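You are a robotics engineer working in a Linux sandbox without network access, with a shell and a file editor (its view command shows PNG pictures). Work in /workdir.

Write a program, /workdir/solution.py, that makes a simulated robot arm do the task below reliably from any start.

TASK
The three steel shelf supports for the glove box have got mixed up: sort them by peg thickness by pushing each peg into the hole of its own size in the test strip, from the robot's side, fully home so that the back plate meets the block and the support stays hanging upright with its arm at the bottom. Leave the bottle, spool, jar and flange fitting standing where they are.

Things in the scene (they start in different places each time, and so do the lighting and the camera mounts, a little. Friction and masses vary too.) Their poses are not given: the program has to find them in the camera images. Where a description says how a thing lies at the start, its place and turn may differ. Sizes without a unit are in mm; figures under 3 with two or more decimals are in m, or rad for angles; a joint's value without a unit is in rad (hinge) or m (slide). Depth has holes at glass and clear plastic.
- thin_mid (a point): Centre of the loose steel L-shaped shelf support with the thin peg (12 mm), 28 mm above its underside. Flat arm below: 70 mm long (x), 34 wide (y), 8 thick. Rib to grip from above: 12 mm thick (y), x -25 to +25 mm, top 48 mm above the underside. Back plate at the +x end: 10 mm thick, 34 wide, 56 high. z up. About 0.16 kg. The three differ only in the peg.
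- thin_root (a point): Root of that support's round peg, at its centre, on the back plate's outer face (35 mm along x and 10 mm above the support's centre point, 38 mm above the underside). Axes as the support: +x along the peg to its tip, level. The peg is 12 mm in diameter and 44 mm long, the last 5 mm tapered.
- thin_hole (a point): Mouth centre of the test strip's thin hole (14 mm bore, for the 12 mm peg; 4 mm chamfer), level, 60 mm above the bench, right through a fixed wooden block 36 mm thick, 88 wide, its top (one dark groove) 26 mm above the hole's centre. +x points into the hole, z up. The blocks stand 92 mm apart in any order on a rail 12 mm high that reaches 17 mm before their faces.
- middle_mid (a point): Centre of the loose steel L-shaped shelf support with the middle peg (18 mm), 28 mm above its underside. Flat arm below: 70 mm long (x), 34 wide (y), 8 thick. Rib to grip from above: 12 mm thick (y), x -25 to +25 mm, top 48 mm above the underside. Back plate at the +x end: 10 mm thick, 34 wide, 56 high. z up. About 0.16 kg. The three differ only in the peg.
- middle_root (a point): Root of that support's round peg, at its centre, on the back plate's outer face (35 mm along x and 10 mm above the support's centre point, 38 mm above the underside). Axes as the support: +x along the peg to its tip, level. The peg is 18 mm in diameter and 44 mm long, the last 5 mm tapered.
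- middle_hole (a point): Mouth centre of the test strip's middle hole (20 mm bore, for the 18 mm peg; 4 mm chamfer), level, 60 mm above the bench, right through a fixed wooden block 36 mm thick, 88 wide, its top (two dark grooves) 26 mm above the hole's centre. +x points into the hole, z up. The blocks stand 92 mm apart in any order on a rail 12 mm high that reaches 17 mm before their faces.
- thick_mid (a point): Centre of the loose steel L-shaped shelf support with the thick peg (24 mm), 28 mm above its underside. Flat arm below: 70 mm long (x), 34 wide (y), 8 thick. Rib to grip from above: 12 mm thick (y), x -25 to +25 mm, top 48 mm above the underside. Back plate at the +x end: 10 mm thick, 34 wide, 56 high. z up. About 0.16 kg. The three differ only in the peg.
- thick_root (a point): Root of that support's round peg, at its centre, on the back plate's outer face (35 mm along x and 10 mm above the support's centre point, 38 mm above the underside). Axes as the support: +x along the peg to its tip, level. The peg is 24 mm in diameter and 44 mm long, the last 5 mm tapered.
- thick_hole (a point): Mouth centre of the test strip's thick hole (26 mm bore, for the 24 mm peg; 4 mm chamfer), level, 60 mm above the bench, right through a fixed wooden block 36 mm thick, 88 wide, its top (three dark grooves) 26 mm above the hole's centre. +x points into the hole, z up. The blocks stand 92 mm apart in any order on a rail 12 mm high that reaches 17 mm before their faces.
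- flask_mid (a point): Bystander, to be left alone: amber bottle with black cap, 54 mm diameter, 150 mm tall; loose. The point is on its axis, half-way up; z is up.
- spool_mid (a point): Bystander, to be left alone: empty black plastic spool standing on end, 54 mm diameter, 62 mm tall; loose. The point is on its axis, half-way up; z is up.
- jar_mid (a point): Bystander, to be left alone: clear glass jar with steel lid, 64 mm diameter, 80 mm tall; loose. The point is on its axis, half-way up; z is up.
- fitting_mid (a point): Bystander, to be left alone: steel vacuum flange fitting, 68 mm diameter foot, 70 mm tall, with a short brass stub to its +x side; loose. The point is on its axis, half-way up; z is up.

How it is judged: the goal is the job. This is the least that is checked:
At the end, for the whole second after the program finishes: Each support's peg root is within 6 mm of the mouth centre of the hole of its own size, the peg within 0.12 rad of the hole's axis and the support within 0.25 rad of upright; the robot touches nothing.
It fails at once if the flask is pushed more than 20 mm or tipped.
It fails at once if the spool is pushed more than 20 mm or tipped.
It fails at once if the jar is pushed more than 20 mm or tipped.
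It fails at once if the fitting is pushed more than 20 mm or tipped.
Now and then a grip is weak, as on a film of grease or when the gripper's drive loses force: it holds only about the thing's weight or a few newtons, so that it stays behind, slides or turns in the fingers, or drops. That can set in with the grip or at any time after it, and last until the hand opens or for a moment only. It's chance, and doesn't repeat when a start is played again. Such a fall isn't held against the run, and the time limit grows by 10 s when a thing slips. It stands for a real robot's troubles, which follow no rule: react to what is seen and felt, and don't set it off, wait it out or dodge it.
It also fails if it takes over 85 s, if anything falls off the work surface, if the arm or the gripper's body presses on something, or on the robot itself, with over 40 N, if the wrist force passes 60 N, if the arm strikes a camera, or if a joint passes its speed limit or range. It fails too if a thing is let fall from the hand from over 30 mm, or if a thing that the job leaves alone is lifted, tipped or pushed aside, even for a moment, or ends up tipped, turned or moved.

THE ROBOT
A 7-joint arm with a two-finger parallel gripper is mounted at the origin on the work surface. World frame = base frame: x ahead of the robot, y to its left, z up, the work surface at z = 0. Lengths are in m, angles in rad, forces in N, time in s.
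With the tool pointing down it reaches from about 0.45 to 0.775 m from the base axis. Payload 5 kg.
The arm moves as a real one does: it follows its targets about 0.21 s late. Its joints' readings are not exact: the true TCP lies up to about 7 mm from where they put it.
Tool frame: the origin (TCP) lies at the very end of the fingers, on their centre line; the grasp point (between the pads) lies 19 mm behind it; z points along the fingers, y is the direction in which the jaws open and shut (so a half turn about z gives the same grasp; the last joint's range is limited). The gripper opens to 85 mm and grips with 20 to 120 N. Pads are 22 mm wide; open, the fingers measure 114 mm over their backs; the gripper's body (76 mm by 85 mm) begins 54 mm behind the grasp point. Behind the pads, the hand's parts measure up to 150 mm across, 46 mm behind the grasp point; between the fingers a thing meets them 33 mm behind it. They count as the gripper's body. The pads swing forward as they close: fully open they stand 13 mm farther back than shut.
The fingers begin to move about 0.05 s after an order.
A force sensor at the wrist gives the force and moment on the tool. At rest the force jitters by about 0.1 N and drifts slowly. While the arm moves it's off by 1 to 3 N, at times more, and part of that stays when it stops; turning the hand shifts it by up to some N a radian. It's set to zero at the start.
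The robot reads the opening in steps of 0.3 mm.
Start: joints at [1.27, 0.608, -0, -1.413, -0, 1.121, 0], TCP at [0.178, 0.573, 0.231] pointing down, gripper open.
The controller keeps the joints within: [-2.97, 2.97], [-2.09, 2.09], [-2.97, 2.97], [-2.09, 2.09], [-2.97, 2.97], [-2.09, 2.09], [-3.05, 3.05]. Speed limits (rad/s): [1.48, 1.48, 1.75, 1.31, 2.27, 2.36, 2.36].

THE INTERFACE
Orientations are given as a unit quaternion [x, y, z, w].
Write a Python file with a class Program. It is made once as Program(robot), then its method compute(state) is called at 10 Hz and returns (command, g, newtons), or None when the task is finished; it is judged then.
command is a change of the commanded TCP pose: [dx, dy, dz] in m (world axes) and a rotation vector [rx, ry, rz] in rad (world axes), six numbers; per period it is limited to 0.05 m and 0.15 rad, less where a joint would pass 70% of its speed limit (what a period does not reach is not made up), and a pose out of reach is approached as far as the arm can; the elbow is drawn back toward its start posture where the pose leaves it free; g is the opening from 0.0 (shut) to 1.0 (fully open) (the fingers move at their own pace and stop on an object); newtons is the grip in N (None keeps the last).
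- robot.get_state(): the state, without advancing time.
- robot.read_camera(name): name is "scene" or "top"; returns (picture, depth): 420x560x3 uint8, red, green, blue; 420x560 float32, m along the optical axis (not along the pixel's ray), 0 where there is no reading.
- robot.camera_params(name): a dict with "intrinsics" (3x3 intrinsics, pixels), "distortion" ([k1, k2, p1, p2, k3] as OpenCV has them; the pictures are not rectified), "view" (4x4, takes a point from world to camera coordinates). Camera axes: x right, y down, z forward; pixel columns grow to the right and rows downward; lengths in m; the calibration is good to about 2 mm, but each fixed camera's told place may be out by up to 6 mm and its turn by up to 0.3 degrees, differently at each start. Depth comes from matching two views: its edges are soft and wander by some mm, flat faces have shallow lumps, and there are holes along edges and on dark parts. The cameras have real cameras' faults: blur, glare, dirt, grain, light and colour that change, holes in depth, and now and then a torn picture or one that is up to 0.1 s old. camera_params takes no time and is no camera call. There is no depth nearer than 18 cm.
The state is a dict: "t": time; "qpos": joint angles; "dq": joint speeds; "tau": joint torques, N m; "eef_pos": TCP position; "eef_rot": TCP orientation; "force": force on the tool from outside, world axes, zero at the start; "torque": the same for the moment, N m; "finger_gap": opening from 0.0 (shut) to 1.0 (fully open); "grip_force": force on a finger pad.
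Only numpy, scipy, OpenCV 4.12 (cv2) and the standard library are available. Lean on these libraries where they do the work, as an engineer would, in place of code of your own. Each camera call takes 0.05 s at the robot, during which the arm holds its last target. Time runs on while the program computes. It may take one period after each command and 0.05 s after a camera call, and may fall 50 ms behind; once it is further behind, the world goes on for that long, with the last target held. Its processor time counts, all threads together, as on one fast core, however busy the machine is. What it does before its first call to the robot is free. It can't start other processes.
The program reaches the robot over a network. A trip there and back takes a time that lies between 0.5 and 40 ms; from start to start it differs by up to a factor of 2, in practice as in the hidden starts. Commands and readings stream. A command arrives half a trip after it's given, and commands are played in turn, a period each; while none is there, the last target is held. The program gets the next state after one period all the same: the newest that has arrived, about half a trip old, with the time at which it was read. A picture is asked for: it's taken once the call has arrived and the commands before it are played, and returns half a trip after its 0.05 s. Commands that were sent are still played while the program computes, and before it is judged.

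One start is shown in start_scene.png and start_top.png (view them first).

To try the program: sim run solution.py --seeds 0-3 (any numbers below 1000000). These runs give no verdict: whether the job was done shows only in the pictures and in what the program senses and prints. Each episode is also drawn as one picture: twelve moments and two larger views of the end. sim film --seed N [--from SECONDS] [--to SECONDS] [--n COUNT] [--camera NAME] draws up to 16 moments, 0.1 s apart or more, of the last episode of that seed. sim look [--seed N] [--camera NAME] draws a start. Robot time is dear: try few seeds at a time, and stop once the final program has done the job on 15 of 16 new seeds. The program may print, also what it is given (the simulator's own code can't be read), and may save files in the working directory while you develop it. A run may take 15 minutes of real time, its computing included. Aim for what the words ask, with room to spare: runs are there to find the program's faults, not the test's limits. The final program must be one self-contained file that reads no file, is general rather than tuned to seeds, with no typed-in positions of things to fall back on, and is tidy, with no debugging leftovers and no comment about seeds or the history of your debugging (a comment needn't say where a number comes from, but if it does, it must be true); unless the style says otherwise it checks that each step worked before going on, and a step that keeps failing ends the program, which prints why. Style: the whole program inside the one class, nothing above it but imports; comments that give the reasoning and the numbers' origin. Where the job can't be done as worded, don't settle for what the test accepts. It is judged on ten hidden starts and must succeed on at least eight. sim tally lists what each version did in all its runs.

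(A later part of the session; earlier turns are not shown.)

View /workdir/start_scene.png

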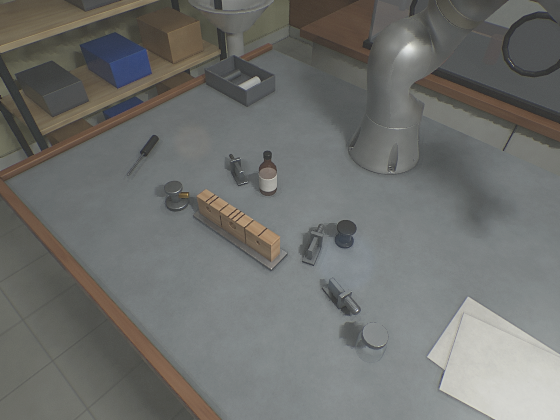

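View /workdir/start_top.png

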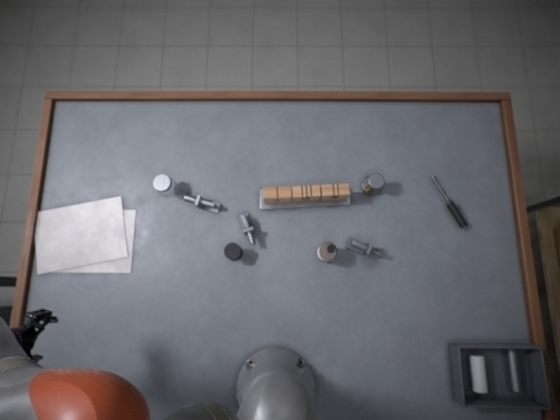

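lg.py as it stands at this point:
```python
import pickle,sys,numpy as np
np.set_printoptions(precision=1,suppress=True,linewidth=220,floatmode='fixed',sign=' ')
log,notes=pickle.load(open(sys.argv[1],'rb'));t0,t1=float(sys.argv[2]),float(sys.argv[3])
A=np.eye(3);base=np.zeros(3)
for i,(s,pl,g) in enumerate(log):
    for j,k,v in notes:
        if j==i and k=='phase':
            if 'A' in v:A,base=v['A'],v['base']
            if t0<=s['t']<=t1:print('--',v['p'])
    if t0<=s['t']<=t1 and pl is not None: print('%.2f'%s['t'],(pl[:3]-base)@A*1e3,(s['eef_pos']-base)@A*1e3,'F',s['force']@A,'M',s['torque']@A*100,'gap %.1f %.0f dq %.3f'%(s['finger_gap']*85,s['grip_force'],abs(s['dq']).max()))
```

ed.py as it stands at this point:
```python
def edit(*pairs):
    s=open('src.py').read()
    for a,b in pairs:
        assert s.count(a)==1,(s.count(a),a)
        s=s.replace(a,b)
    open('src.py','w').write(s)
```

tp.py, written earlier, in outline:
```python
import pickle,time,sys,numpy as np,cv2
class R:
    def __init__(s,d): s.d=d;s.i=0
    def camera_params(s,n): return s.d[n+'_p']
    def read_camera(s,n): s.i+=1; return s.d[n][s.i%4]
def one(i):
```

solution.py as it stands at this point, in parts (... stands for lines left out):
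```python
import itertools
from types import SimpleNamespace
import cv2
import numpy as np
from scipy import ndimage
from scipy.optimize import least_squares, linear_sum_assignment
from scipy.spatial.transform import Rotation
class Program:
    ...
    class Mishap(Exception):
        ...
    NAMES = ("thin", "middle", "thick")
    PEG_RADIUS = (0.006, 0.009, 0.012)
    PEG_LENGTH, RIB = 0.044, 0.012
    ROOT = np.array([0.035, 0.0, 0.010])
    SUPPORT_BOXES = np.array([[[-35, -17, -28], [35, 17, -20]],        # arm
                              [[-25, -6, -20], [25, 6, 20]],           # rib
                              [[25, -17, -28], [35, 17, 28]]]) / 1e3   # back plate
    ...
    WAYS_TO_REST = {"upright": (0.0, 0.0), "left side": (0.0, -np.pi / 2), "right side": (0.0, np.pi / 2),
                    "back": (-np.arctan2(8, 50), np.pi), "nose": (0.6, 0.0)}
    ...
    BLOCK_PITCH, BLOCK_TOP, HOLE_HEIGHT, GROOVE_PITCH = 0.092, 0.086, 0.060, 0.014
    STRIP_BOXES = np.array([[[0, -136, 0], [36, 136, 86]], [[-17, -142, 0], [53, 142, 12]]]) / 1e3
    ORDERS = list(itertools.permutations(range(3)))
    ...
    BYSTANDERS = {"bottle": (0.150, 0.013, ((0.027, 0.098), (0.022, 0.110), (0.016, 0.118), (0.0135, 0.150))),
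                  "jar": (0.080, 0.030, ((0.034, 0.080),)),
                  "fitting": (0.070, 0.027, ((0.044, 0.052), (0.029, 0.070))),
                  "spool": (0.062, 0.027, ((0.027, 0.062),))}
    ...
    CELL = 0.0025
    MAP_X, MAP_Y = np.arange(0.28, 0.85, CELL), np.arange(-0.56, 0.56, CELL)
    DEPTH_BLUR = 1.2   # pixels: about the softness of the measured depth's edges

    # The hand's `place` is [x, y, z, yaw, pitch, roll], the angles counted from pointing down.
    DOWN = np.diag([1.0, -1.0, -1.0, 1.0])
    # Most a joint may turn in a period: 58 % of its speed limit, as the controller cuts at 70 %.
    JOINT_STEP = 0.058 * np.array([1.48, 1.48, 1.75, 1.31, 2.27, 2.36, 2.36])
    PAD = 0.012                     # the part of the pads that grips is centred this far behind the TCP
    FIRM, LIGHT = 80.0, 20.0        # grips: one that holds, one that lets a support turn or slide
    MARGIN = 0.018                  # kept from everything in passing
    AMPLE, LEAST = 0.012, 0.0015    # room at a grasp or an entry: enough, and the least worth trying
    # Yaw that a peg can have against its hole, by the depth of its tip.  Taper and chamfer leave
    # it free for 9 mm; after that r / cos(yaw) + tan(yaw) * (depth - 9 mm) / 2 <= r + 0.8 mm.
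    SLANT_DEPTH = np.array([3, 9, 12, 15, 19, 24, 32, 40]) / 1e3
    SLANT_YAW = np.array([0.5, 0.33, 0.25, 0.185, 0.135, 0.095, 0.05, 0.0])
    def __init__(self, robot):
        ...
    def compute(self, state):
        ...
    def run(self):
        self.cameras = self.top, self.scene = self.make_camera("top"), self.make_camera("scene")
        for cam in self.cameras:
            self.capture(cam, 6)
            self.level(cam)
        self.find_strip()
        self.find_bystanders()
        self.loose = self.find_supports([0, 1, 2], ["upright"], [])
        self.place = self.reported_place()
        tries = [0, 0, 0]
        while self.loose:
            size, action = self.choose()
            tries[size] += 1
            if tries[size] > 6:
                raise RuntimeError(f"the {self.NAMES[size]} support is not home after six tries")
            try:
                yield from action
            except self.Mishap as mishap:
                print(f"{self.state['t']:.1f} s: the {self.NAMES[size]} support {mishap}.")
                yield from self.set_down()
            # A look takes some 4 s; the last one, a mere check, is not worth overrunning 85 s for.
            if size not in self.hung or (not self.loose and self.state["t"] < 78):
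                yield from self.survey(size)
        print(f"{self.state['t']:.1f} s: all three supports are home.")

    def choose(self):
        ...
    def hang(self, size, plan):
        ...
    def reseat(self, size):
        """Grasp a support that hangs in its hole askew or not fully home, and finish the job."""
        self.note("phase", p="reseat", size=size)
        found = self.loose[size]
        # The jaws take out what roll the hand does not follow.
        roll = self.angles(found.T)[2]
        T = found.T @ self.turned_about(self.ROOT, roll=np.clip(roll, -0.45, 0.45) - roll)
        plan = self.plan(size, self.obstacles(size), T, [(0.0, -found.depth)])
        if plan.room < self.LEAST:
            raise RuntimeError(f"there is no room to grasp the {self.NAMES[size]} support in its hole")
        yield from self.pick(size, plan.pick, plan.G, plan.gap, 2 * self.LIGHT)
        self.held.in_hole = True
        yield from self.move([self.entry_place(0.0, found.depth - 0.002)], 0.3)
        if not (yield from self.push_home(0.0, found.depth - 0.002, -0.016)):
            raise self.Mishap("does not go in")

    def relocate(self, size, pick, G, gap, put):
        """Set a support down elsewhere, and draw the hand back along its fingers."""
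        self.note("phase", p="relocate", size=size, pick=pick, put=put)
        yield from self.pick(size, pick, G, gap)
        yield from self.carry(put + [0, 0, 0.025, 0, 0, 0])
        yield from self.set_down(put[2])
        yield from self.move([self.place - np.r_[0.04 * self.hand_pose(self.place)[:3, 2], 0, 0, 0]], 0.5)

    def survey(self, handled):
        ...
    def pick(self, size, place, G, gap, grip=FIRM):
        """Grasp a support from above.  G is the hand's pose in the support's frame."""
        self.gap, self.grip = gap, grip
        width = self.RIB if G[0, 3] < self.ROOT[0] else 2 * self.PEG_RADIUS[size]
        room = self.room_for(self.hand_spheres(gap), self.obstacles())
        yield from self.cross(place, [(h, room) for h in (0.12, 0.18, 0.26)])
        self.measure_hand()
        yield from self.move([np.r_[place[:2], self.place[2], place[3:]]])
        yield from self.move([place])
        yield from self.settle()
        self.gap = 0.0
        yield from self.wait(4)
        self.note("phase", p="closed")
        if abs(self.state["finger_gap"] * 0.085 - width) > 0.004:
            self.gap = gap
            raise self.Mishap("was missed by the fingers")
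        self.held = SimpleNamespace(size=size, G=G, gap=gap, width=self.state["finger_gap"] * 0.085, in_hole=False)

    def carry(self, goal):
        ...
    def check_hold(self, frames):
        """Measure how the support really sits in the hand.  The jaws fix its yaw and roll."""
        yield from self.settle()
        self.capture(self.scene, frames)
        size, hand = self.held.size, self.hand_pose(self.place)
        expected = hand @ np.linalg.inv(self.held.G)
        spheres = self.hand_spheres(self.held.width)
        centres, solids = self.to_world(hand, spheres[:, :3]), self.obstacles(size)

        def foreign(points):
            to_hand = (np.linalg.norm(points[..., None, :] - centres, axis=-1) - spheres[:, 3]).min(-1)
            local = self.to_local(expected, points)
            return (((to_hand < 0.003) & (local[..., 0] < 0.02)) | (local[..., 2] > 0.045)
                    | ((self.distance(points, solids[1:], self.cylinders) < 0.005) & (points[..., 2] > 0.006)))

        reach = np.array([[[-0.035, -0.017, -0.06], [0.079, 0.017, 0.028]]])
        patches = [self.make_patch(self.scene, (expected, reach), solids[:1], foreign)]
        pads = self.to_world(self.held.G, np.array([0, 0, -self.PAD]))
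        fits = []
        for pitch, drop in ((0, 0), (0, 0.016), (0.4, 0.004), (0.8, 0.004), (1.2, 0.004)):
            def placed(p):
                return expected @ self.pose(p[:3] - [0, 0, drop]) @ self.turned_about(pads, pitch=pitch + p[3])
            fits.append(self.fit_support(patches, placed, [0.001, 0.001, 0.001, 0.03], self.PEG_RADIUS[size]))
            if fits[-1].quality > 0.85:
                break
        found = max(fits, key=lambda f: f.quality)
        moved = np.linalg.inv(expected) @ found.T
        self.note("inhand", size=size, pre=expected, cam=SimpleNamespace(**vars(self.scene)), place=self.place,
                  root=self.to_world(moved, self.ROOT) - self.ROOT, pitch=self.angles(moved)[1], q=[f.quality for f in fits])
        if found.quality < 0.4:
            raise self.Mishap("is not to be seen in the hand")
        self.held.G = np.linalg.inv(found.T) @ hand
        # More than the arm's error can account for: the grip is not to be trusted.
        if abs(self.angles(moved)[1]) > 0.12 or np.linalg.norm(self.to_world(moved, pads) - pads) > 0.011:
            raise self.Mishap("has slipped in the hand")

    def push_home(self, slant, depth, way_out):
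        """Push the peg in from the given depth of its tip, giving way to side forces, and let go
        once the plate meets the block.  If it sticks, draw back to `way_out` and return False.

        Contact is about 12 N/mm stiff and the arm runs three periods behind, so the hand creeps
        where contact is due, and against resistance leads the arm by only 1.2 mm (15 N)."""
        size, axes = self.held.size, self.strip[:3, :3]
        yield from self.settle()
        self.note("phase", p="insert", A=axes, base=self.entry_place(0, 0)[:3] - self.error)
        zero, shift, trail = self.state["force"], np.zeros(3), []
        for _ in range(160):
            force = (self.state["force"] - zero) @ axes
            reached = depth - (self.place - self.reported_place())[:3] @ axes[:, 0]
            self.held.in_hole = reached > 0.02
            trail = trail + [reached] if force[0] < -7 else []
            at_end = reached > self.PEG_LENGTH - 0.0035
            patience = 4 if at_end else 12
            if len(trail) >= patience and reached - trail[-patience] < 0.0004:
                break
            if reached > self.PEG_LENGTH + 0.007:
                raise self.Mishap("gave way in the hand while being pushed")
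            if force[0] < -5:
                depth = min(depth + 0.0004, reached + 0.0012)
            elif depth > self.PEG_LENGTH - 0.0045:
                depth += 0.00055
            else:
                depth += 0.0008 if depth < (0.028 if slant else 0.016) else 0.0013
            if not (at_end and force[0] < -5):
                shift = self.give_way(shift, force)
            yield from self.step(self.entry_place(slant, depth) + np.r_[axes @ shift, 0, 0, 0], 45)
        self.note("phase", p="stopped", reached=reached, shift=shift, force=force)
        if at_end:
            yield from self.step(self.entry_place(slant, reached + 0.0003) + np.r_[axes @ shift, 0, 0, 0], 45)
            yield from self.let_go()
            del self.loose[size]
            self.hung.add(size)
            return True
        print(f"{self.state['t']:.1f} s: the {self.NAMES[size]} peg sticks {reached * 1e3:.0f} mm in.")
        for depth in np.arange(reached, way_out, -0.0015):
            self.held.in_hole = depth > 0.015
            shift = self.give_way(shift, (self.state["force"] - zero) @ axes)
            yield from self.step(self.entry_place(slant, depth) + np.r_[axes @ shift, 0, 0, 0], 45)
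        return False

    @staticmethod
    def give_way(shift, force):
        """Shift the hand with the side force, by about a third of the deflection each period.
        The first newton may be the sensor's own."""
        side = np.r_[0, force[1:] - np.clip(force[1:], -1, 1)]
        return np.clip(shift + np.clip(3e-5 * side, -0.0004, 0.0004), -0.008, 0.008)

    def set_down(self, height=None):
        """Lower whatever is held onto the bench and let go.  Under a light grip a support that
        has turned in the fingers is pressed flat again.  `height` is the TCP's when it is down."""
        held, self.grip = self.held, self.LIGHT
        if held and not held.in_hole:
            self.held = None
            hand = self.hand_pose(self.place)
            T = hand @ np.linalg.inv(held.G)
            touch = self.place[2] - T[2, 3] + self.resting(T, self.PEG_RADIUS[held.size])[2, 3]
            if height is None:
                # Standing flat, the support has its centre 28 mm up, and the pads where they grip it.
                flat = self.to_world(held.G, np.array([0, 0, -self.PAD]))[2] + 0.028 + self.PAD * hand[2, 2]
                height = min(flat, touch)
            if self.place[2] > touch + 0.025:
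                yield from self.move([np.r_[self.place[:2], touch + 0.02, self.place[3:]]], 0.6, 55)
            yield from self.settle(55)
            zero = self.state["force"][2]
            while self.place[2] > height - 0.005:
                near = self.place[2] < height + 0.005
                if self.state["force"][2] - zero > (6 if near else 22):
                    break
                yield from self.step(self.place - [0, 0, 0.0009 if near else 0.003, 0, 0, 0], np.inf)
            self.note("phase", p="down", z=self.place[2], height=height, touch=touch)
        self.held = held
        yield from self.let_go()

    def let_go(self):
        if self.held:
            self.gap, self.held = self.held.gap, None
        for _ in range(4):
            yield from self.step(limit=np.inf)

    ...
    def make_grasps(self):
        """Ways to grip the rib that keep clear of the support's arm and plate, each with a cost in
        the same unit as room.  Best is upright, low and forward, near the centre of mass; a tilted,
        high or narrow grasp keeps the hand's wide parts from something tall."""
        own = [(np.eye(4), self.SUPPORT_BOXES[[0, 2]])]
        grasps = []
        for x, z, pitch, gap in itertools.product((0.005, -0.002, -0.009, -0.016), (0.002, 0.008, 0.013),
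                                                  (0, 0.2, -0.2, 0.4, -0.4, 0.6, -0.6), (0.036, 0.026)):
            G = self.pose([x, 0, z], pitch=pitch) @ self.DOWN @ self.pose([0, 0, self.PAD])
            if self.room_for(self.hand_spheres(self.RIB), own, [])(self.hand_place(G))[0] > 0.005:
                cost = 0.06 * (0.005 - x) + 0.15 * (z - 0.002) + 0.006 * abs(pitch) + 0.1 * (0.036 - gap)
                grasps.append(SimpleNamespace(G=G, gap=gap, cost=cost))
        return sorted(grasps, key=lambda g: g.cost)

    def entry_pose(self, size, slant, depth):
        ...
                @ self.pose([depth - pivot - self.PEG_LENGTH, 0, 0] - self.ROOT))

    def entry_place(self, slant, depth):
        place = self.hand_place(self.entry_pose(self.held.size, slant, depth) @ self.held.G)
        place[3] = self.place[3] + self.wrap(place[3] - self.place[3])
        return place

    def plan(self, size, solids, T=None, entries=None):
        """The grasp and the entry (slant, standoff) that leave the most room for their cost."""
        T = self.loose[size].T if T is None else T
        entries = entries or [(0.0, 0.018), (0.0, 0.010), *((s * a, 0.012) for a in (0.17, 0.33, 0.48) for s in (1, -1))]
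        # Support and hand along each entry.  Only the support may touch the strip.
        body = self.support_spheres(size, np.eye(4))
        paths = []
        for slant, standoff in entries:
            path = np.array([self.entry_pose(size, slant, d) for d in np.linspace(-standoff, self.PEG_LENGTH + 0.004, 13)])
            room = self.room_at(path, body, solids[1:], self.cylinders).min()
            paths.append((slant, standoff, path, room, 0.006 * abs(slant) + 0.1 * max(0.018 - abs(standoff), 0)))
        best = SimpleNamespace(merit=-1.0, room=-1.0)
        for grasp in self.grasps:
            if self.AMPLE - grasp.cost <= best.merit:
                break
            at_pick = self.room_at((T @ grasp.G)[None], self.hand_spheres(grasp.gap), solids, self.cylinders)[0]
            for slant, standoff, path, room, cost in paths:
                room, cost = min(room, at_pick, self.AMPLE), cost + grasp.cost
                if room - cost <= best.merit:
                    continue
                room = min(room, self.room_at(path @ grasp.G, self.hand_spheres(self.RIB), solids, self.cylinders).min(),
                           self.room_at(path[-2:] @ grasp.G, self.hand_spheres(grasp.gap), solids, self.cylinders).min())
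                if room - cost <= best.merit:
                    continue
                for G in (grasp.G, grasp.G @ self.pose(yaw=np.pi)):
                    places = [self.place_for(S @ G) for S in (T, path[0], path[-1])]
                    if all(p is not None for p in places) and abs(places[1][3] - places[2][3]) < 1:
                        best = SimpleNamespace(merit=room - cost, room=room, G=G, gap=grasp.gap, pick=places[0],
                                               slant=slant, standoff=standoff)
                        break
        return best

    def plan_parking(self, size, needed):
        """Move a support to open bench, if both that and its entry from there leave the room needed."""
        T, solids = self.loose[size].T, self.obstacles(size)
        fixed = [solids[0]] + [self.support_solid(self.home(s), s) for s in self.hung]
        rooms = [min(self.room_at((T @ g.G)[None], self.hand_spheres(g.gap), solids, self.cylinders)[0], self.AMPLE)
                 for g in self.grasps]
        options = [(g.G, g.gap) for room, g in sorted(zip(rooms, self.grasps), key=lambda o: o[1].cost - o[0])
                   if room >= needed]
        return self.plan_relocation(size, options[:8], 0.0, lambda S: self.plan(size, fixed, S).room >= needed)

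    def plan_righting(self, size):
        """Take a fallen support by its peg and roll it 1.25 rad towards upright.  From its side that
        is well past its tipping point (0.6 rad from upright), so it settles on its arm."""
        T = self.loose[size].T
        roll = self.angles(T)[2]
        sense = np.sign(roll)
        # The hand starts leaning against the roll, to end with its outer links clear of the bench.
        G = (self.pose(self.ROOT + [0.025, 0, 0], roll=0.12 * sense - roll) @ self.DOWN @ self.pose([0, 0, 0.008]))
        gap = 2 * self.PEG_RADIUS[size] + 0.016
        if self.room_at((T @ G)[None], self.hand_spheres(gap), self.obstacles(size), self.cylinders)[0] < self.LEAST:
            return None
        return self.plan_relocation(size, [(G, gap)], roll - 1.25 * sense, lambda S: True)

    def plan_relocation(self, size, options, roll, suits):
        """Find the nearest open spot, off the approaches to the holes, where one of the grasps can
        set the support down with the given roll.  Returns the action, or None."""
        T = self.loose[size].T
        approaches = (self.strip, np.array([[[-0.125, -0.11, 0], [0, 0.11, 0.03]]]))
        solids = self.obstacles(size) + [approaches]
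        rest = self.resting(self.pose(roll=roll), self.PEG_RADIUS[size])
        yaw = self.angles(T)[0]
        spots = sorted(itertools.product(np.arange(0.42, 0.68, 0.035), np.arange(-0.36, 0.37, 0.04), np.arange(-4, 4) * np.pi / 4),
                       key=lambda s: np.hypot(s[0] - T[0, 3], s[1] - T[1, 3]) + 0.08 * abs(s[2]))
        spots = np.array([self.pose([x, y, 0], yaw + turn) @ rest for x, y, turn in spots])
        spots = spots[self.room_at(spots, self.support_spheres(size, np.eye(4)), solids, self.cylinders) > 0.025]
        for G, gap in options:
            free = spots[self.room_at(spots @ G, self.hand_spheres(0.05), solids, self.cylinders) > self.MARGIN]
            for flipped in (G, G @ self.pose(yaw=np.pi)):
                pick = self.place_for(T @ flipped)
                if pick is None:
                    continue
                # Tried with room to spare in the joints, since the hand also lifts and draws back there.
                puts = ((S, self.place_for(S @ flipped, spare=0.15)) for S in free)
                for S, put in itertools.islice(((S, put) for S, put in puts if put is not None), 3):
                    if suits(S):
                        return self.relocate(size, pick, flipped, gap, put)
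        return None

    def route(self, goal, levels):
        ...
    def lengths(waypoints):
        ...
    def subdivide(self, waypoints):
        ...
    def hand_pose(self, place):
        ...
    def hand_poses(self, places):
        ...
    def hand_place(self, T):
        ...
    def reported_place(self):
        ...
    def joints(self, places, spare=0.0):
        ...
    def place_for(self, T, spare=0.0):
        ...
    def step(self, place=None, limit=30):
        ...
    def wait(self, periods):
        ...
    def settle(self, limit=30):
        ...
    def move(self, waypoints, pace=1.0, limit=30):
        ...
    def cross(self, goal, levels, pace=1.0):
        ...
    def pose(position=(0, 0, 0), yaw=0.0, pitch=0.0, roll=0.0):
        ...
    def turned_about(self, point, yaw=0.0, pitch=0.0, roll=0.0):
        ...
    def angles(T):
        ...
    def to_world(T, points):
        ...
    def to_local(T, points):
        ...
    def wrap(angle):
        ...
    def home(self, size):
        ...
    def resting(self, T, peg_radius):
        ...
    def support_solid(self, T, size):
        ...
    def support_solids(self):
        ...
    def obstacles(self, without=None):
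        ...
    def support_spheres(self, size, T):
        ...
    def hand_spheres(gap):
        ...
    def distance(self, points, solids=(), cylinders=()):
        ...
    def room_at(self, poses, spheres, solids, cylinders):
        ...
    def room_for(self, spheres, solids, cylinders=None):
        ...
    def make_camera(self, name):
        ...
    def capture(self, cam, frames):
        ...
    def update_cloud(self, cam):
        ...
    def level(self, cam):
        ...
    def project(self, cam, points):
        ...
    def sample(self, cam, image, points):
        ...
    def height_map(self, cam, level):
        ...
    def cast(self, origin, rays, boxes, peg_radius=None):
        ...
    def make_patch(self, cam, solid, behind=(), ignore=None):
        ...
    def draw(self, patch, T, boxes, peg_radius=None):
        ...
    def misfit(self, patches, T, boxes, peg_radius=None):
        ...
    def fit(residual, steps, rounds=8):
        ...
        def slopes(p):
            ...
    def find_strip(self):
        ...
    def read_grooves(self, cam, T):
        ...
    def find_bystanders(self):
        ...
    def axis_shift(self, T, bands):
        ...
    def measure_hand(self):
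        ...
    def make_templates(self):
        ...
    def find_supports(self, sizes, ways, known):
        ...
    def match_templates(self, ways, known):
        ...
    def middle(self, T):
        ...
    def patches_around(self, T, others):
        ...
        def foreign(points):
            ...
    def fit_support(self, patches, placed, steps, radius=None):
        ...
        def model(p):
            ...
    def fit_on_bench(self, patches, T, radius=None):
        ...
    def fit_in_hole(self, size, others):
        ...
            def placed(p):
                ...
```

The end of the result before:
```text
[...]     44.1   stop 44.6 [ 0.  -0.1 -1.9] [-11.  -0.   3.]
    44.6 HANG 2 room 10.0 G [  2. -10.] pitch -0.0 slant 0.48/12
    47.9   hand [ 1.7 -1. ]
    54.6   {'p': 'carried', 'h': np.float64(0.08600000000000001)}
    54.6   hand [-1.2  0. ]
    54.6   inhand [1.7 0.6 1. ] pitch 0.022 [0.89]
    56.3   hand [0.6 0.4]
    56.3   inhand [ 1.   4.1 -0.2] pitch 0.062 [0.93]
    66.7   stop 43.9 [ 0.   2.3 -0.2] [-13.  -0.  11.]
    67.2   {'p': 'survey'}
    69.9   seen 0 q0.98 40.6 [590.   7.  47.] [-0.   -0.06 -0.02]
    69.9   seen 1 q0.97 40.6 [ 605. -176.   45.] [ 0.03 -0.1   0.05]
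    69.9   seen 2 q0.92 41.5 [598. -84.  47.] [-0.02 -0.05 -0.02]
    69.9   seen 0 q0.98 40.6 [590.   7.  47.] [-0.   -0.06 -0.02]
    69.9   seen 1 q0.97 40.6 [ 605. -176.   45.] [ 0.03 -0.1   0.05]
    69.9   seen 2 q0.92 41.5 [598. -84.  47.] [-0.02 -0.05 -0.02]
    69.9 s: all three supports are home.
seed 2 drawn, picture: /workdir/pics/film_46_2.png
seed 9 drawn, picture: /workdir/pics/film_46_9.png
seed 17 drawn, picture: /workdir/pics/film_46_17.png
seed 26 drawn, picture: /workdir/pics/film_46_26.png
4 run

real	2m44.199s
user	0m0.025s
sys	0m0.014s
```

```bash
cd /workdir; python3 lg.py data/run_1799219837957_32742.pkl 13.5 17.2 | awk 'NR%2==0 || /--/'| cut -c1-130;  python3 lg.py data/run_1799219837957_32742.pkl 41.5 50 | awk '{if(NR%3==0 || /--/ || $1>47.5)print}'| cut -c1-140; python3 lg.py data/run_1799219837935_32740.pkl 14 23.2 | awk 'NR%3==0 || /--/'| cut -c1-130
```

```text
13.63 [ 33.5   3.9   0.0] [26.0  0.0 -0.0] F [-2.0 -1.3 -1.9] M [-1.0  2.8  3.6] gap 11.4 45 dq 0.043
13.83 [ 36.1   3.9   0.0] [28.6  0.0 -0.1] F [-1.8 -1.4 -1.9] M [-1.0  1.8  3.9] gap 11.4 45 dq 0.043
14.03 [ 38.7   3.9   0.0] [31.2  0.0 -0.1] F [-1.8 -1.2 -1.7] M [-1.0  2.8  4.5] gap 11.4 45 dq 0.044
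14.23 [ 41.3   3.9   0.0] [33.8  0.0 -0.1] F [-2.1 -1.5 -1.8] M [-1.3  2.0  4.8] gap 11.4 45 dq 0.042
14.43 [ 43.9   3.9   0.0] [36.4  0.0 -0.1] F [-1.4 -1.7 -1.6] M [-0.3  3.5  4.2] gap 11.4 45 dq 0.043
14.63 [ 45.0   3.9   0.0] [39.0  0.0 -0.1] F [-1.6 -1.5 -1.6] M [-1.2  2.4  4.8] gap 11.4 45 dq 0.042
14.83 [ 46.1   3.9   0.0] [40.8 -0.0 -0.1] F [-2.0 -1.4 -1.3] M [ 0.1  2.2  4.0] gap 11.4 45 dq 0.023
15.03 [ 47.2   3.9   0.0] [42.1  0.0 -0.1] F [-1.7 -1.1 -1.5] M [-0.8  2.6  4.6] gap 11.4 45 dq 0.019
15.23 [ 48.3   3.9   0.0] [43.2  0.0 -0.1] F [-2.0 -1.2 -1.3] M [-1.1  3.4  4.0] gap 11.4 45 dq 0.015
15.43 [ 49.4   3.9   0.0] [44.4  0.0 -0.1] F [-2.0 -1.3 -1.5] M [-0.2  3.3  4.2] gap 11.4 45 dq 0.022
15.63 [ 50.5   3.9   0.0] [45.4  0.0 -0.1] F [-1.9 -1.3 -0.9] M [ 1.0  3.4  4.6] gap 11.4 45 dq 0.019
15.83 [ 51.6   3.9   0.1] [46.3  0.0 -0.1] F [-5.3 -0.8  1.7] M [  7.0  71.5   5.3] gap 11.4 45 dq 0.021
16.03 [ 52.7   3.9   0.3] [47.4  0.0 -0.0] F [-5.4 -1.0  1.1] M [  7.6  69.9   5.2] gap 11.4 45 dq 0.018
16.23 [ 53.8   3.9   0.4] [ 48.5   0.0   0.1] F [-5.4 -0.7  0.8] M [  8.0  70.1   4.5] gap 11.4 45 dq 0.018
16.43 [ 54.9   3.9   0.4] [ 49.6   0.0   0.2] F [-5.9 -0.7  0.6] M [  8.8  73.7   3.4] gap 11.4 45 dq 0.019
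16.63 [ 56.0   3.9   0.5] [ 50.6   0.0   0.3] F [-6.0 -1.1 -0.3] M [  6.2  75.2   1.7] gap 11.4 45 dq 0.015
16.83 [ 56.0   3.9   0.5] [ 51.5   0.0   0.3] F [-1.5 -2.1 -2.1] M [-4.2 -5.3  5.2] gap 12.7 0 dq 0.031
17.03 [ 56.0   3.9   0.5] [52.7 -0.0  0.5] F [-1.8 -1.6 -0.5] M [-1.1  0.5  5.3] gap 36.0 0 dq 0.007
-- survey
17.13 [ 56.0   3.9  13.0] [52.7 -0.0  0.5] F [-1.8 -1.7 -0.3] M [ 0.4  0.2  4.0] gap 36.0 0 dq 0.005
41.74 [ -93.6 -203.9  -23.0] [ -96.0 -208.8  -12.1] F [-2.3  2.2 -1.9] M [-1.4 -0.7  0.3] gap 36.0 0 dq 0.180
42.04 [ -93.6 -203.9  -23.0] [ -96.2 -208.5  -22.2] F [-1.6  2.2 -0.5] M [-2.9 -0.3 -0.9] gap 36.0 0 dq 0.104
42.34 [ -93.6 -203.9  -23.0] [ -96.2 -208.5  -23.0] F [-1.5  2.1 -0.4] M [-2.4 -0.7 -0.2] gap 20.4 0 dq 0.095
-- closed
42.54 [ -93.6 -203.9  -10.0] [ -96.1 -208.6  -22.9] F [-1.9  2.5  6.6] M [-8.9 10.2 -0.8] gap 11.0 78 dq 0.096
42.84 [ -93.6 -203.9   55.0] [ -96.1 -208.3   -6.2] F [-0.1  2.4 -4.0] M [-4.1 -4.8 -0.4] gap 11.0 78 dq 0.324
43.14 [ -91.6 -210.8   55.0] [ -95.4 -208.9   43.9] F [-0.9  2.5 -1.0] M [-2.6 -2.7  0.8] gap 11.0 78 dq 0.169
43.44 [ -88.6 -221.1   55.0] [ -94.3 -214.7   53.9] F [-2.2  2.6 -1.8] M [-1.7 -4.4  0.4] gap 11.0 78 dq 0.668
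43.74 [ -85.6 -231.5   55.0] [ -91.6 -224.5   54.7] F [-2.3  2.1 -1.4] M [-1.2 -4.7  2.0] gap 11.0 78 dq 0.791
44.04 [ -82.6 -241.9   55.0] [ -88.6 -234.8   54.8] F [-2.2  2.9 -1.9] M [-0.2 -5.1  1.8] gap 10.7 84 dq 0.826
44.34 [ -79.6 -252.3   55.0] [ -85.6 -245.2   54.8] F [-2.7  1.8 -2.9] M [ 0.3 -5.3  2.8] gap 10.7 84 dq 0.844
44.64 [ -76.4 -260.6   55.0] [ -82.6 -255.6   54.8] F [-2.7  1.7 -2.0] M [ 0.6 -3.9  4.6] gap 10.7 84 dq 0.865
44.94 [ -70.2 -242.2   55.0] [ -79.2 -262.8   54.8] F [-2.8 -0.8 -1.5] M [-3.8 -3.3  4.9] gap 10.7 84 dq 0.824
45.24 [ -62.7 -211.4   55.0] [ -73.4 -247.8   54.8] F [-4.1 -0.5 -1.9] M [-0.6 -2.2  5.3] gap 10.7 84 dq 0.712
45.54 [ -55.1 -180.6   55.0] [ -66.0 -219.0   54.9] F [-3.3 -0.4 -2.5] M [ 1.2  1.2  6.7] gap 10.7 84 dq 0.690
45.84 [ -47.6 -149.8   55.0] [ -58.4 -188.3   54.9] F [-3.6 -0.2 -2.3] M [ 1.2  0.9  6.0] gap 10.7 84 dq 0.686
46.14 [ -40.1 -119.0   55.0] [ -50.9 -157.5   54.9] F [-2.7 -0.2 -1.7] M [ 1.2  0.8  6.2] gap 10.7 84 dq 0.695
46.44 [-33.5 -91.6  55.0] [ -43.4 -126.7   54.9] F [-3.0 -1.5 -2.5] M [ 0.2  2.1  4.8] gap 10.7 84 dq 0.700
46.74 [-32.6 -88.1  55.0] [ -37.0 -100.4   54.9] F [-1.3  0.1 -2.3] M [ 4.0  1.2  4.6] gap 10.7 84 dq 0.424
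47.04 [-32.6 -88.1  55.0] [-35.5 -93.4  54.9] F [-1.8 -1.2 -2.4] M [-0.3  2.0  4.5] gap 10.7 84 dq 0.130
-- carried
47.61 [-32.8 -89.2  30.5] [-35.3 -92.8  54.8] F [-1.6 -1.3 -1.0] M [-1.1  3.2  3.8] gap 10.7 84 dq 0.025
47.71 [-32.8 -89.2  14.2] [-35.2 -92.7  52.1] F [-1.8 -1.0 -0.6] M [-0.6  1.7  3.4] gap 10.7 84 dq 0.107
47.81 [-32.8 -89.2   6.0] [-35.0 -92.8  44.3] F [-1.4 -1.6 -1.4] M [-0.9  2.7  3.3] gap 10.7 84 dq 0.214
47.91 [-32.8 -89.2   6.0] [-35.0 -92.7  32.3] F [-2.2 -1.7 -2.8] M [-0.3  2.2  5.0] gap 10.7 84 dq 0.252
48.01 [-32.8 -89.2   6.0] [-35.1 -92.7  20.6] F [-1.4 -1.1 -2.5] M [-2.4  2.4  4.2] gap 10.7 84 dq 0.205
48.11 [-32.8 -89.2   6.0] [-35.3 -92.6  12.9] F [-1.9 -0.8 -2.8] M [ 0.3  2.8  4.0] gap 10.7 84 dq 0.128
48.21 [-32.8 -89.2   6.0] [-35.3 -92.6   9.0] F [-1.9 -1.2 -2.1] M [-0.6  2.0  4.6] gap 10.7 84 dq 0.111
48.31 [-32.8 -89.2   6.0] [-35.3 -92.6   7.3] F [-1.9 -1.0 -2.3] M [-1.3  1.8  4.8] gap 10.7 84 dq 0.096
48.41 [-32.8 -89.2   3.0] [-35.3 -92.7   6.5] F [-1.9 -1.2 -2.2] M [-0.6  3.1  3.9] gap 10.7 84 dq 0.089
48.51 [-32.8 -89.2   0.0] [-35.3 -92.7   6.2] F [-1.8 -1.2 -1.6] M [ 0.0  2.9  4.3] gap 10.7 84 dq 0.088
48.61 [-32.8 -89.2  -3.0] [-35.3 -92.7   5.1] F [-1.8 -1.0 -1.3] M [-1.3  1.4  3.8] gap 10.7 84 dq 0.085
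48.71 [-32.8 -89.2  -6.0] [-35.3 -92.7   3.1] F [-2.1 -1.3 -2.3] M [-1.5  2.1  4.0] gap 10.7 84 dq 0.086
48.81 [-32.8 -89.2  -9.0] [-35.3 -92.7   0.6] F [-1.9 -1.6 -2.4] M [-0.6  2.4  4.4] gap 10.7 84 dq 0.088
48.91 [-32.8 -89.2 -12.0] [-35.3 -92.7  -2.2] F [-2.0 -1.9 -2.3] M [-0.0  1.4  3.9] gap 10.7 84 dq 0.083
49.01 [-32.8 -89.2 -15.0] [-35.3 -92.7  -5.2] F [-1.6 -1.4 -2.2] M [-0.9  1.4  5.6] gap 10.7 84 dq 0.082
49.11 [-32.8 -89.2 -18.0] [-35.3 -92.7  -8.1] F [-1.4 -1.4 -1.8] M [-1.6  1.7  4.0] gap 10.7 84 dq 0.082
49.21 [-32.8 -89.2 -18.9] [-35.3 -92.7 -11.1] F [-2.0 -1.7 -1.7] M [-1.5  1.6  4.6] gap 10.7 84 dq 0.074
-- down
49.31 [-32.8 -89.2 -18.9] [-35.3 -92.7 -14.0] F [-4.2 -0.7 10.5] M [  2.4  10.9   5.6] gap 10.7 86 dq 0.072
49.41 [-32.8 -89.2 -18.9] [-34.6 -92.9 -15.6] F [ 0.6 -2.2  3.3] M [-10.2 -24.2   5.1] gap 12.0 3 dq 0.069
49.51 [-32.8 -89.2 -18.9] [-35.2 -92.7 -17.6] F [-2.2 -0.9 -0.7] M [-1.0 -1.8  5.0] gap 26.3 0 dq 0.066
49.61 [-32.8 -89.2 -18.9] [-35.2 -92.7 -18.3] F [-2.0 -1.3 -0.1] M [ 0.2 -1.0  4.3] gap 36.0 0 dq 0.064
-- survey
49.71 [-32.8 -89.2  -4.9] [-35.2 -92.7 -18.6] F [-2.0 -1.2 -0.1] M [-0.7 -1.1  4.5] gap 36.0 0 dq 0.063
49.81 [-32.8 -89.2  23.1] [-35.3 -92.7 -18.5] F [-2.0 -1.2 -1.4] M [-0.5 -2.2  3.8] gap 36.0 0 dq 0.067
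49.91 [-32.8 -89.2  65.1] [-35.4 -92.7 -14.0] F [-2.3 -1.8 -2.5] M [-0.1 -1.5  5.3] gap 36.0 0 dq 0.170
14.23 [ 562.1 -180.4   37.9] [ 552.5 -186.1   38.9] F [-0.0  0.8 -2.2] M [-2.3  6.2  0.6] gap 11.0 72 dq 0.142
14.53 [ 562.1 -180.4   37.9] [ 561.6 -185.8   37.9] F [-0.2 -0.1 -2.4] M [-1.4  7.2  0.5] gap 11.0 72 dq 0.034
-- insert
14.73 [-4.3  5.5  0.0] [-4.5  0.0 -0.1] F [ 0.1 -0.4 -2.2] M [-1.5  8.3  0.4] gap 11.0 72 dq 0.030
15.03 [-1.9  5.5  0.0] [-3.4  0.0 -0.1] F [-0.1 -0.7 -2.5] M [-2.3  8.5  2.0] gap 11.0 72 dq 0.024
15.33 [ 0.5  5.5  0.0] [-1.2  0.0 -0.1] F [-0.2 -0.3 -2.5] M [-1.0  8.5  0.8] gap 11.0 72 dq 0.022
15.63 [ 2.9  5.5  0.0] [ 1.2  0.0 -0.1] F [-0.3  0.3 -2.0] M [-1.5  8.0 -1.4] gap 11.0 72 dq 0.025
15.93 [ 5.3  5.5  0.0] [ 3.6  0.0 -0.1] F [-0.3 -0.0 -2.4] M [-1.4  7.6 -0.8] gap 11.0 72 dq 0.026
16.23 [ 7.7  5.5  0.0] [ 6.0  0.0 -0.1] F [ 0.1 -0.3 -2.1] M [-0.2  8.2 -0.1] gap 11.0 72 dq 0.026
16.53 [ 10.1   5.5   0.0] [ 8.4  0.0 -0.1] F [-0.2 -0.1 -2.2] M [-2.1  8.2 -0.3] gap 11.0 72 dq 0.025
16.83 [ 12.5   5.5   0.0] [10.8  0.0 -0.1] F [-0.5  0.2 -2.4] M [-0.7  8.3 -1.8] gap 11.0 72 dq 0.028
17.13 [ 14.9   5.5   0.0] [13.2  0.0 -0.1] F [-0.0 -0.3 -2.1] M [-1.3  8.9  0.9] gap 11.0 72 dq 0.028
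17.43 [ 18.8   5.5   0.0] [15.7  0.0 -0.1] F [-0.0 -0.3 -2.4] M [-1.3  8.0  0.3] gap 11.0 72 dq 0.034
17.73 [ 22.7   5.5   0.0] [19.3  0.0 -0.1] F [-0.6 -0.2 -2.6] M [-1.3  8.7 -0.7] gap 11.0 72 dq 0.039
18.03 [ 26.6   5.5   0.0] [23.2  0.0 -0.1] F [ 0.1 -0.1 -2.7] M [-0.7  8.8 -0.3] gap 11.0 72 dq 0.045
18.33 [ 30.5   5.5   0.0] [27.1  0.0 -0.1] F [-0.4  0.0 -2.3] M [-0.4  9.0 -1.0] gap 11.0 72 dq 0.042
18.63 [ 34.4   5.5   0.0] [31.0  0.0 -0.1] F [-0.3 -0.2 -2.3] M [-0.2  7.6  0.2] gap 11.0 72 dq 0.046
18.93 [ 38.3   5.5   0.0] [34.9  0.0 -0.1] F [-0.2 -0.0 -1.9] M [-1.7 10.1 -0.9] gap 11.0 72 dq 0.042
19.23 [ 40.7   5.5   0.0] [38.8  0.0 -0.1] F [ 0.1  0.2 -2.3] M [-0.6  8.9 -0.4] gap 11.0 72 dq 0.043
19.53 [ 42.3   5.5   0.0] [41.4  0.0 -0.1] F [-0.3 -0.0 -2.1] M [-0.8  8.8 -0.5] gap 11.0 72 dq 0.024
19.83 [ 44.0   5.5   0.0] [43.1  0.0 -0.1] F [-0.3 -0.4 -1.9] M [-1.5  8.9  0.7] gap 11.0 72 dq 0.022
20.13 [ 45.6   5.5   0.0] [44.8  0.0 -0.1] F [-1.7 -0.1 -0.7] M [-3.9 48.5 -0.5] gap 11.0 72 dq 0.020
20.43 [ 45.9   5.5   0.0] [45.8  0.0 -0.1] F [-5.6  0.0  2.6] M [  3.3 111.3  -0.4] gap 11.0 73 dq 0.006
20.73 [ 46.5   5.5   0.0] [46.4 -0.0 -0.1] F [-5.5  0.2  2.5] M [  3.5 110.9  -0.6] gap 11.0 72 dq 0.009
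21.03 [ 47.2   5.5   0.0] [47.1 -0.0 -0.1] F [-5.6  0.0  2.5] M [   4.5  112.1    0.2] gap 11.0 72 dq 0.007
21.33 [ 47.8   5.5   0.0] [47.8 -0.0 -0.1] F [-5.7  0.3  2.5] M [  3.9 111.9  -0.4] gap 11.0 72 dq 0.008
21.63 [ 48.5   5.5   0.0] [48.4 -0.0 -0.1] F [-5.6 -0.0  2.5] M [   3.7  111.5    0.6] gap 11.0 72 dq 0.007
21.93 [ 49.2   5.5   0.0] [49.1 -0.0 -0.1] F [-5.6  0.1  2.5] M [   3.1  110.3    0.4] gap 11.0 72 dq 0.008
22.23 [ 49.9   5.5   0.0] [49.8 -0.0 -0.1] F [-5.7 -0.2  2.5] M [   0.7  111.6    1.1] gap 11.0 72 dq 0.007
22.53 [ 50.5   5.5   0.0] [50.5 -0.0 -0.1] F [-5.5 -0.3  2.5] M [   0.1  112.0    0.1] gap 11.0 72 dq 0.007
22.83 [ 51.0   5.5   0.0] [51.1 -0.0 -0.1] F [-5.6 -0.5  2.7] M [ -0.9 111.3  -0.8] gap 11.0 72 dq 0.010
23.13 [ 51.0   5.5   0.0] [ 52.0   0.0   0.0] F [ 0.1 -0.2 -0.4] M [-1.0  4.4  1.2] gap 36.0 0 dq 0.003
```

```bash
cd /workdir; python3 - <<'E'
from ed import edit
s=open('src.py').read()
a=s.index('    def set_down');b=s.index('    def let_go')
s=s[:a]+'''    def set_down(self):
        """Lower whatever is held until it touches the bench, and let go.  It may hang anywhere
        between where it was gripped and where it was last seen, so that stretch is felt out."""
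        held = self.held
        if held and not held.in_hole:
            poses = [self.hand_pose(self.place) @ np.linalg.inv(G) for G in (held.G, held.gripped)]
            touch = [self.place[2] - T[2, 3] + self.resting(T, self.PEG_RADIUS[held.size])[2, 3] for T in poses]
            self.held = None
            yield from self.move([np.r_[self.place[:2], min(self.place[2], max(touch) + 0.007), self.place[3:]]], 0.5, np.inf)
            yield from self.settle(np.inf)
            zero = self.state["force"][2]
            # The bench takes its weight, 1.6 N, and a little more.
            while self.place[2] > min(touch) - 0.007 and self.state["force"][2] < min(zero + 2.5, 6):
                yield from self.step(self.place - [0, 0, 0.0009, 0, 0, 0], np.inf)
            self.note("phase", p="down", z=self.place[2], touch=touch)
            self.gap = held.gap
        yield from self.let_go()

'''+s[b:]
a=s.index('        for G, gap in options:');b=s.index('    def route')
s=s[:a]+'''        for G, gap, approach in options:
            free = spots[self.room_at(spots @ G, self.hand_spheres(0.05), solids, self.cylinders) > self.MARGIN]
            for flip in (np.eye(4), self.pose(yaw=np.pi)):
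                pick = self.place_for(T @ approach @ flip)
                for S in free if pick is not None else ():
                    # With some to spare in the joints, since the hand also lifts and draws back there.
                    put = self.place_for(S @ G @ flip, spare=0.15)
                    if put is not None:
                        yield S, self.relocate(size, pick, G @ flip, gap, put)

'''+s[b:]
open('src.py','w').write(s)
edit(
('''    def plan_relocation(self, size, options, roll, suits):
        """Find the nearest open spot, off the approaches to the holes, where one of the grasps can
        set the support down with the given roll.  Returns the action, or None."""''','''    def relocations(self, size, options, roll):
        """Yield (pose, action) for open spots, nearest first and off the approaches to the holes,
        where a grasp (G, gap, G before the jaws close) can set the support down with this roll."""'''),
("        return self.plan_relocation(size, [(G, gap)], roll - 1.25 * sense, lambda S: True)",
 "        return next((action for _, action in self.relocations(size, [(G, gap, G)], roll - 1.25 * sense)), None)"),
('''        rooms = [min(self.room_at((T @ g.G)[None], self.hand_spheres(g.gap), solids, self.cylinders)[0], self.AMPLE)
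                 for g in self.grasps]
        options = [(g.G, g.gap) for room, g in sorted(zip(rooms, self.grasps), key=lambda o: o[1].cost - o[0])
                   if room >= needed]
        return self.plan_relocation(size, options[:8], 0.0, lambda S: self.plan(size, fixed, S).room >= needed)
''','''        picks = sorted(((*self.approach(T, g, solids), g) for g in self.grasps), key=lambda o: o[2].cost - o[0])
        options = [(g.G, g.gap, approach) for room, approach, g in picks if room >= needed]
        spots = itertools.islice(self.relocations(size, options[:8], 0.0), 0, 15, 5)
        return next((action for S, action in spots if self.plan(size, fixed, S).room >= needed), None)
'''),
('''    def plan(self, size,''','''    def approach(self, T, grasp, solids):
        """The room for a grasp of a support at T, and the hand's pose on it before the jaws close.
        The hand leans sideways if that gains enough; the jaws then rock the support square."""
        rooms = self.room_at(T @ grasp.leans, self.hand_spheres(grasp.gap), solids, self.cylinders)
        rooms = np.minimum(rooms, self.AMPLE) - [0, 0.003, 0.003]
        return rooms.max(), grasp.leans[rooms.argmax()]

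    def plan(self, size,'''),
("            at_pick = self.room_at((T @ grasp.G)[None], self.hand_spheres(grasp.gap), solids, self.cylinders)[0]\n",
 "            at_pick, approach = self.approach(T, grasp, solids)\n"),
("min(room, at_pick, self.AMPLE), cost","min(room, at_pick), cost"),
('''                for G in (grasp.G, grasp.G @ self.pose(yaw=np.pi)):
                    places = [self.place_for(S @ G) for S in (T, path[0], path[-1])]
''','''                for flip in (np.eye(4), self.pose(yaw=np.pi)):
                    places = [self.place_for(H @ flip) for H in (T @ approach, path[0] @ grasp.G, path[-1] @ grasp.G)]
'''),
('''room=room, G=G, gap=grasp.gap, pick=places[0],
                                               slant=slant''','''room=room, G=grasp.G @ flip, gap=grasp.gap,
                                               pick=places[0], slant=slant'''),
("                grasps.append(SimpleNamespace(G=G, gap=gap, cost=cost))",
'''                leans = np.array([self.turned_about(np.array([x, 0, z]), roll=lean) @ G for lean in (0, 0.13, -0.13)])
                grasps.append(SimpleNamespace(G=G, gap=gap, cost=cost, leans=leans))'''),
("yield from self.set_down(put[2])","yield from self.set_down()"),
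("    FIRM, LIGHT = 80.0, 20.0        # grips: one that holds, one that lets a support turn or slide",
 "    FIRM, LIGHT = 80.0, 35.0        # grips: one that holds, one that lets a hole turn the support"),
("plan.gap, 2 * self.LIGHT)","plan.gap, self.LIGHT)"),
('''SimpleNamespace(size=size, G=G, gap=gap, width=self.state["finger_gap"] * 0.085, in_hole=False)''',
 '''SimpleNamespace(size=size, G=G, gripped=G, gap=gap, in_hole=False,
                                    width=self.state["finger_gap"] * 0.085)'''),
('''        if found.quality < 0.3:
            raise self.Mishap("is not to be seen in the hand")
        G = np.linalg.inv(found.T) @ hand
''','''        G = np.linalg.inv(found.T) @ hand
'''),
("        if abs(self.angles(moved)[1]) > 0.13 or np.linalg.norm(self.to_world(moved, pads) - pads) > 0.011:",
 "        if (found.quality < 0.5 or abs(self.angles(moved)[1]) > 0.13\n                or np.linalg.norm(self.to_world(moved, pads) - pads) > 0.011):"),
("fits[-1].quality > 0.8:\n                break\n        found","fits[-1].quality > 0.75:\n                break\n        found"),
('''            trail = trail + [reached] if force[0] < -7 else []
            at_end = reached > self.PEG_LENGTH - 0.0035
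            patience = 4 if at_end else 12
            if len(trail) >= patience and reached - trail[-patience] < 0.0004:
                break
''','''            trail = trail + [reached] if force[0] < -2.5 else []
            at_end = reached > self.PEG_LENGTH - 0.0035
            patience = 4 if at_end else 12
            if force[0] < -9 and len(trail) >= patience and reached - trail[-patience] < 0.0004:
                break
            # A weak grip slides instead: the plate has met the block if that began where it should.
            if trail and self.PEG_LENGTH - 0.003 < trail[0] < reached - 0.0015 and reached > self.PEG_LENGTH + 0.001:
                break
'''),
)
E
cat > t29.py <<'E'
from tp import *
d=pickle.load(open(f'data/c29.pkl','rb'));p=Program(R(d));p.state=d['st']
p.cameras=p.top,p.scene=[p.make_camera(n) for n in('top','scene')]
for c in p.cameras:p.capture(c,4);p.level(c)
p.find_strip();p.find_bystanders();p.loose=p.find_supports([0,1,2],['upright'],[])
for s in range(3):
    print(s,p.to_local(p.holes[s],np.r_[p.cylinders[0][:2],0])*1e3,p.plan(s,p.obstacles(s)).room,p.plan(s,p.obstacles(s)[:1]).room)
    for sl in(.33,.48,-.48):
        path=np.array([p.entry_pose(s,sl,d) for d in np.linspace(-.012,.044,15)])
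        print('  ',sl,p.room_at(path,p.support_spheres(s,np.eye(4)),[],p.cylinders)*1e3)
E
export OPENBLAS_NUM_THREADS=1; python3 t29.py; python3 tp.py | grep -v 'room 10.0 G\[  2. -10.\] pitch -0.0 gap 36 slant 0.00/18' | grep -B1 '^  '| cut -c1-110
```

```text
0 [-116.8  -73.8  -60. ] 0.01 0.01
   0.33 [-11.   -8.5  -5.7  -2.5   0.9   4.4  11.1  18.5  24.   28.5  32.3  36.2  40.2  44.2  46.7]
   0.48 [-15.  -11.3  -7.5  -3.6   0.    3.5  11.1  18.5  24.   28.5  32.3  36.2  40.2  44.2  46.7]
   -0.48 [57.4 57.3 57.3 57.5 58.2 65.6 57.5 49.8 46.  44.2 43.6 43.5 43.6 44.2 46.7]
1 [-116.8  110.2  -60. ] -8.673617379884035e-19 0.01
   0.33 [92.8 94.2 95.6 97.1 98.8 98.9 92.5 85.4 81.2 78.8 77.6 76.7 75.9 75.5 77.3]
   0.48 [76.4 78.6 80.8 83.2 86.3 98.  92.5 85.4 81.2 78.8 77.6 76.7 75.9 75.5 77.3]
   -0.48 [10.6 13.7 16.9 20.2 24.  33.7 43.8 51.9 57.3 61.5 64.9 68.3 71.9 75.5 77.3]
2 [-116.8   18.2  -60. ] -0.0007502404785613235 -0.0007502404785613235
   0.33 [12.4 11.9 11.9 12.2 12.1 11.9  4.4 -0.7 -1.   0.9  3.9  7.4 11.3 15.4 19.4]
   0.48 [27.4 27.5 28.  27.6 26.6 14.9  4.4 -0.7 -1.   0.9  3.9  7.4 11.3 15.4 19.4]
   -0.48 [ -4.8  -4.4  -4.3  -4.8  -5.6 -14.2 -11.8  -6.6  -2.8   1.5   5.    8.3  11.7  15.4  19.4]
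2 lab[1.6 2.9] q[(0.67, 0.93), (0.76, 0.94), (0.62, 0.94)]
   1 room 10.0 G[ 2. -4.] pitch -0.0 gap 36 slant 0.00/18  n 29 26 h 0 cpu 0.0 0.0
3 lab[0.9 3.8] q[(0.72, 0.99), (0.65, 0.96), (0.73, 0.98)]
   2 room 9.9 G[  2. -10.] pitch -0.0 gap 36 slant -0.17/12  n 20 9 h -0 cpu 0.0 0.0
--
5 lab[ 1.4 -9. ] q[(0.71, 0.92), (0.65, 0.91), (0.63, 0.94)]
   1 room 7.7 G[  2. -10.] pitch -0.0 gap 36 slant 0.33/12  n 27 17 h 0 cpu 0.1 0.1
--
9 lab[ 2.5 -0.3] q[(0.73, 0.97), (0.75, 0.95), (0.71, 0.9)]
   1 room 9.6 G[-12. -10.] pitch -0.0 gap 36 slant 0.00/18  n 41 41 h 56 cpu 0.0 0.3
--
11 lab[3.9 0.7] q[(0.62, 0.92), (0.7, 0.96), (0.69, 0.95)]
   2 room 10.0 G[  2. -10.] pitch -0.0 gap 36 slant 0.33/12  n 36 14 h -0 cpu 0.2 0.0
   0 room 10.0 G[  2. -10.] pitch -0.0 gap 36 slant -0.48/12  n 35 30 h 86 cpu 0.0 0.3
--
16 lab[ 4.2 -2.3] q[(0.68, 0.94), (0.68, 0.94), (0.6, 0.99)]
   2 room 10.0 G[  2. -10.] pitch -0.0 gap 36 slant -0.17/12  n 31 28 h 0 cpu 0.2 0.1
17 lab[-3.1 -0.6] q[(0.77, 0.96), (0.71, 0.96), (0.73, 0.95)]
   2 room 9.6 G[-7.4 -9.8] pitch 0.2 gap 36 slant 0.00/18  n 37 37 h 56 cpu 0.0 0.3
--
21 lab[-0.6  2.5] q[(0.79, 0.99), (0.69, 0.97), (0.55, 0.9)]
   0 room 9.1 G[ 2. -4.] pitch -0.0 gap 36 slant 0.17/12  n 28 26 h 86 cpu 0.1 0.4
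--
24 lab[ 2.1 -1. ] q[(0.75, 0.97), (0.74, 0.92), (0.79, 0.97)]
   2 room 9.8 G[  2. -10.] pitch -0.0 gap 36 slant 0.00/18  n 39 37 h -0 cpu 0.0 0.0
--
26 lab[ 1.1 -0.8] q[(0.8, 0.96), (0.74, 0.96), (0.67, 0.94)]
   2 room 10.0 G[  2. -10.] pitch -0.0 gap 36 slant 0.48/12  n 37 41 h 86 cpu 0.0 0.2
--
28 lab[0.  2.5] q[(0.71, 0.97), (0.73, 0.95), (0.64, 0.95)]
   2 room 10.0 G[  2. -10.] pitch -0.0 gap 36 slant 0.00/10  n 31 30 h 56 cpu 0.0 0.3
29 lab[2.3 2.4] q[(0.67, 0.98), (0.7, 0.95), (0.62, 0.99)]
   0 room 10.0 G[  2. -10.] pitch -0.0 gap 36 slant -0.17/12  n 38 21 h 86 cpu 0.4 0.4
   1 PARK [ 42.1  35.8   1.8 -99.4   0.    0. ] cpu 1.3
   FAIL there is no room to bring the thick or middle support home without touching something else
--
35 lab[-0.9 -0.1] q[(0.62, 0.9), (0.76, 0.96), (0.66, 0.96)]
   2 room 4.8 G[-0.4  1.2] pitch 0.2 gap 36 slant 0.00/18  n 39 20 h 56 cpu 0.3 0.2
```

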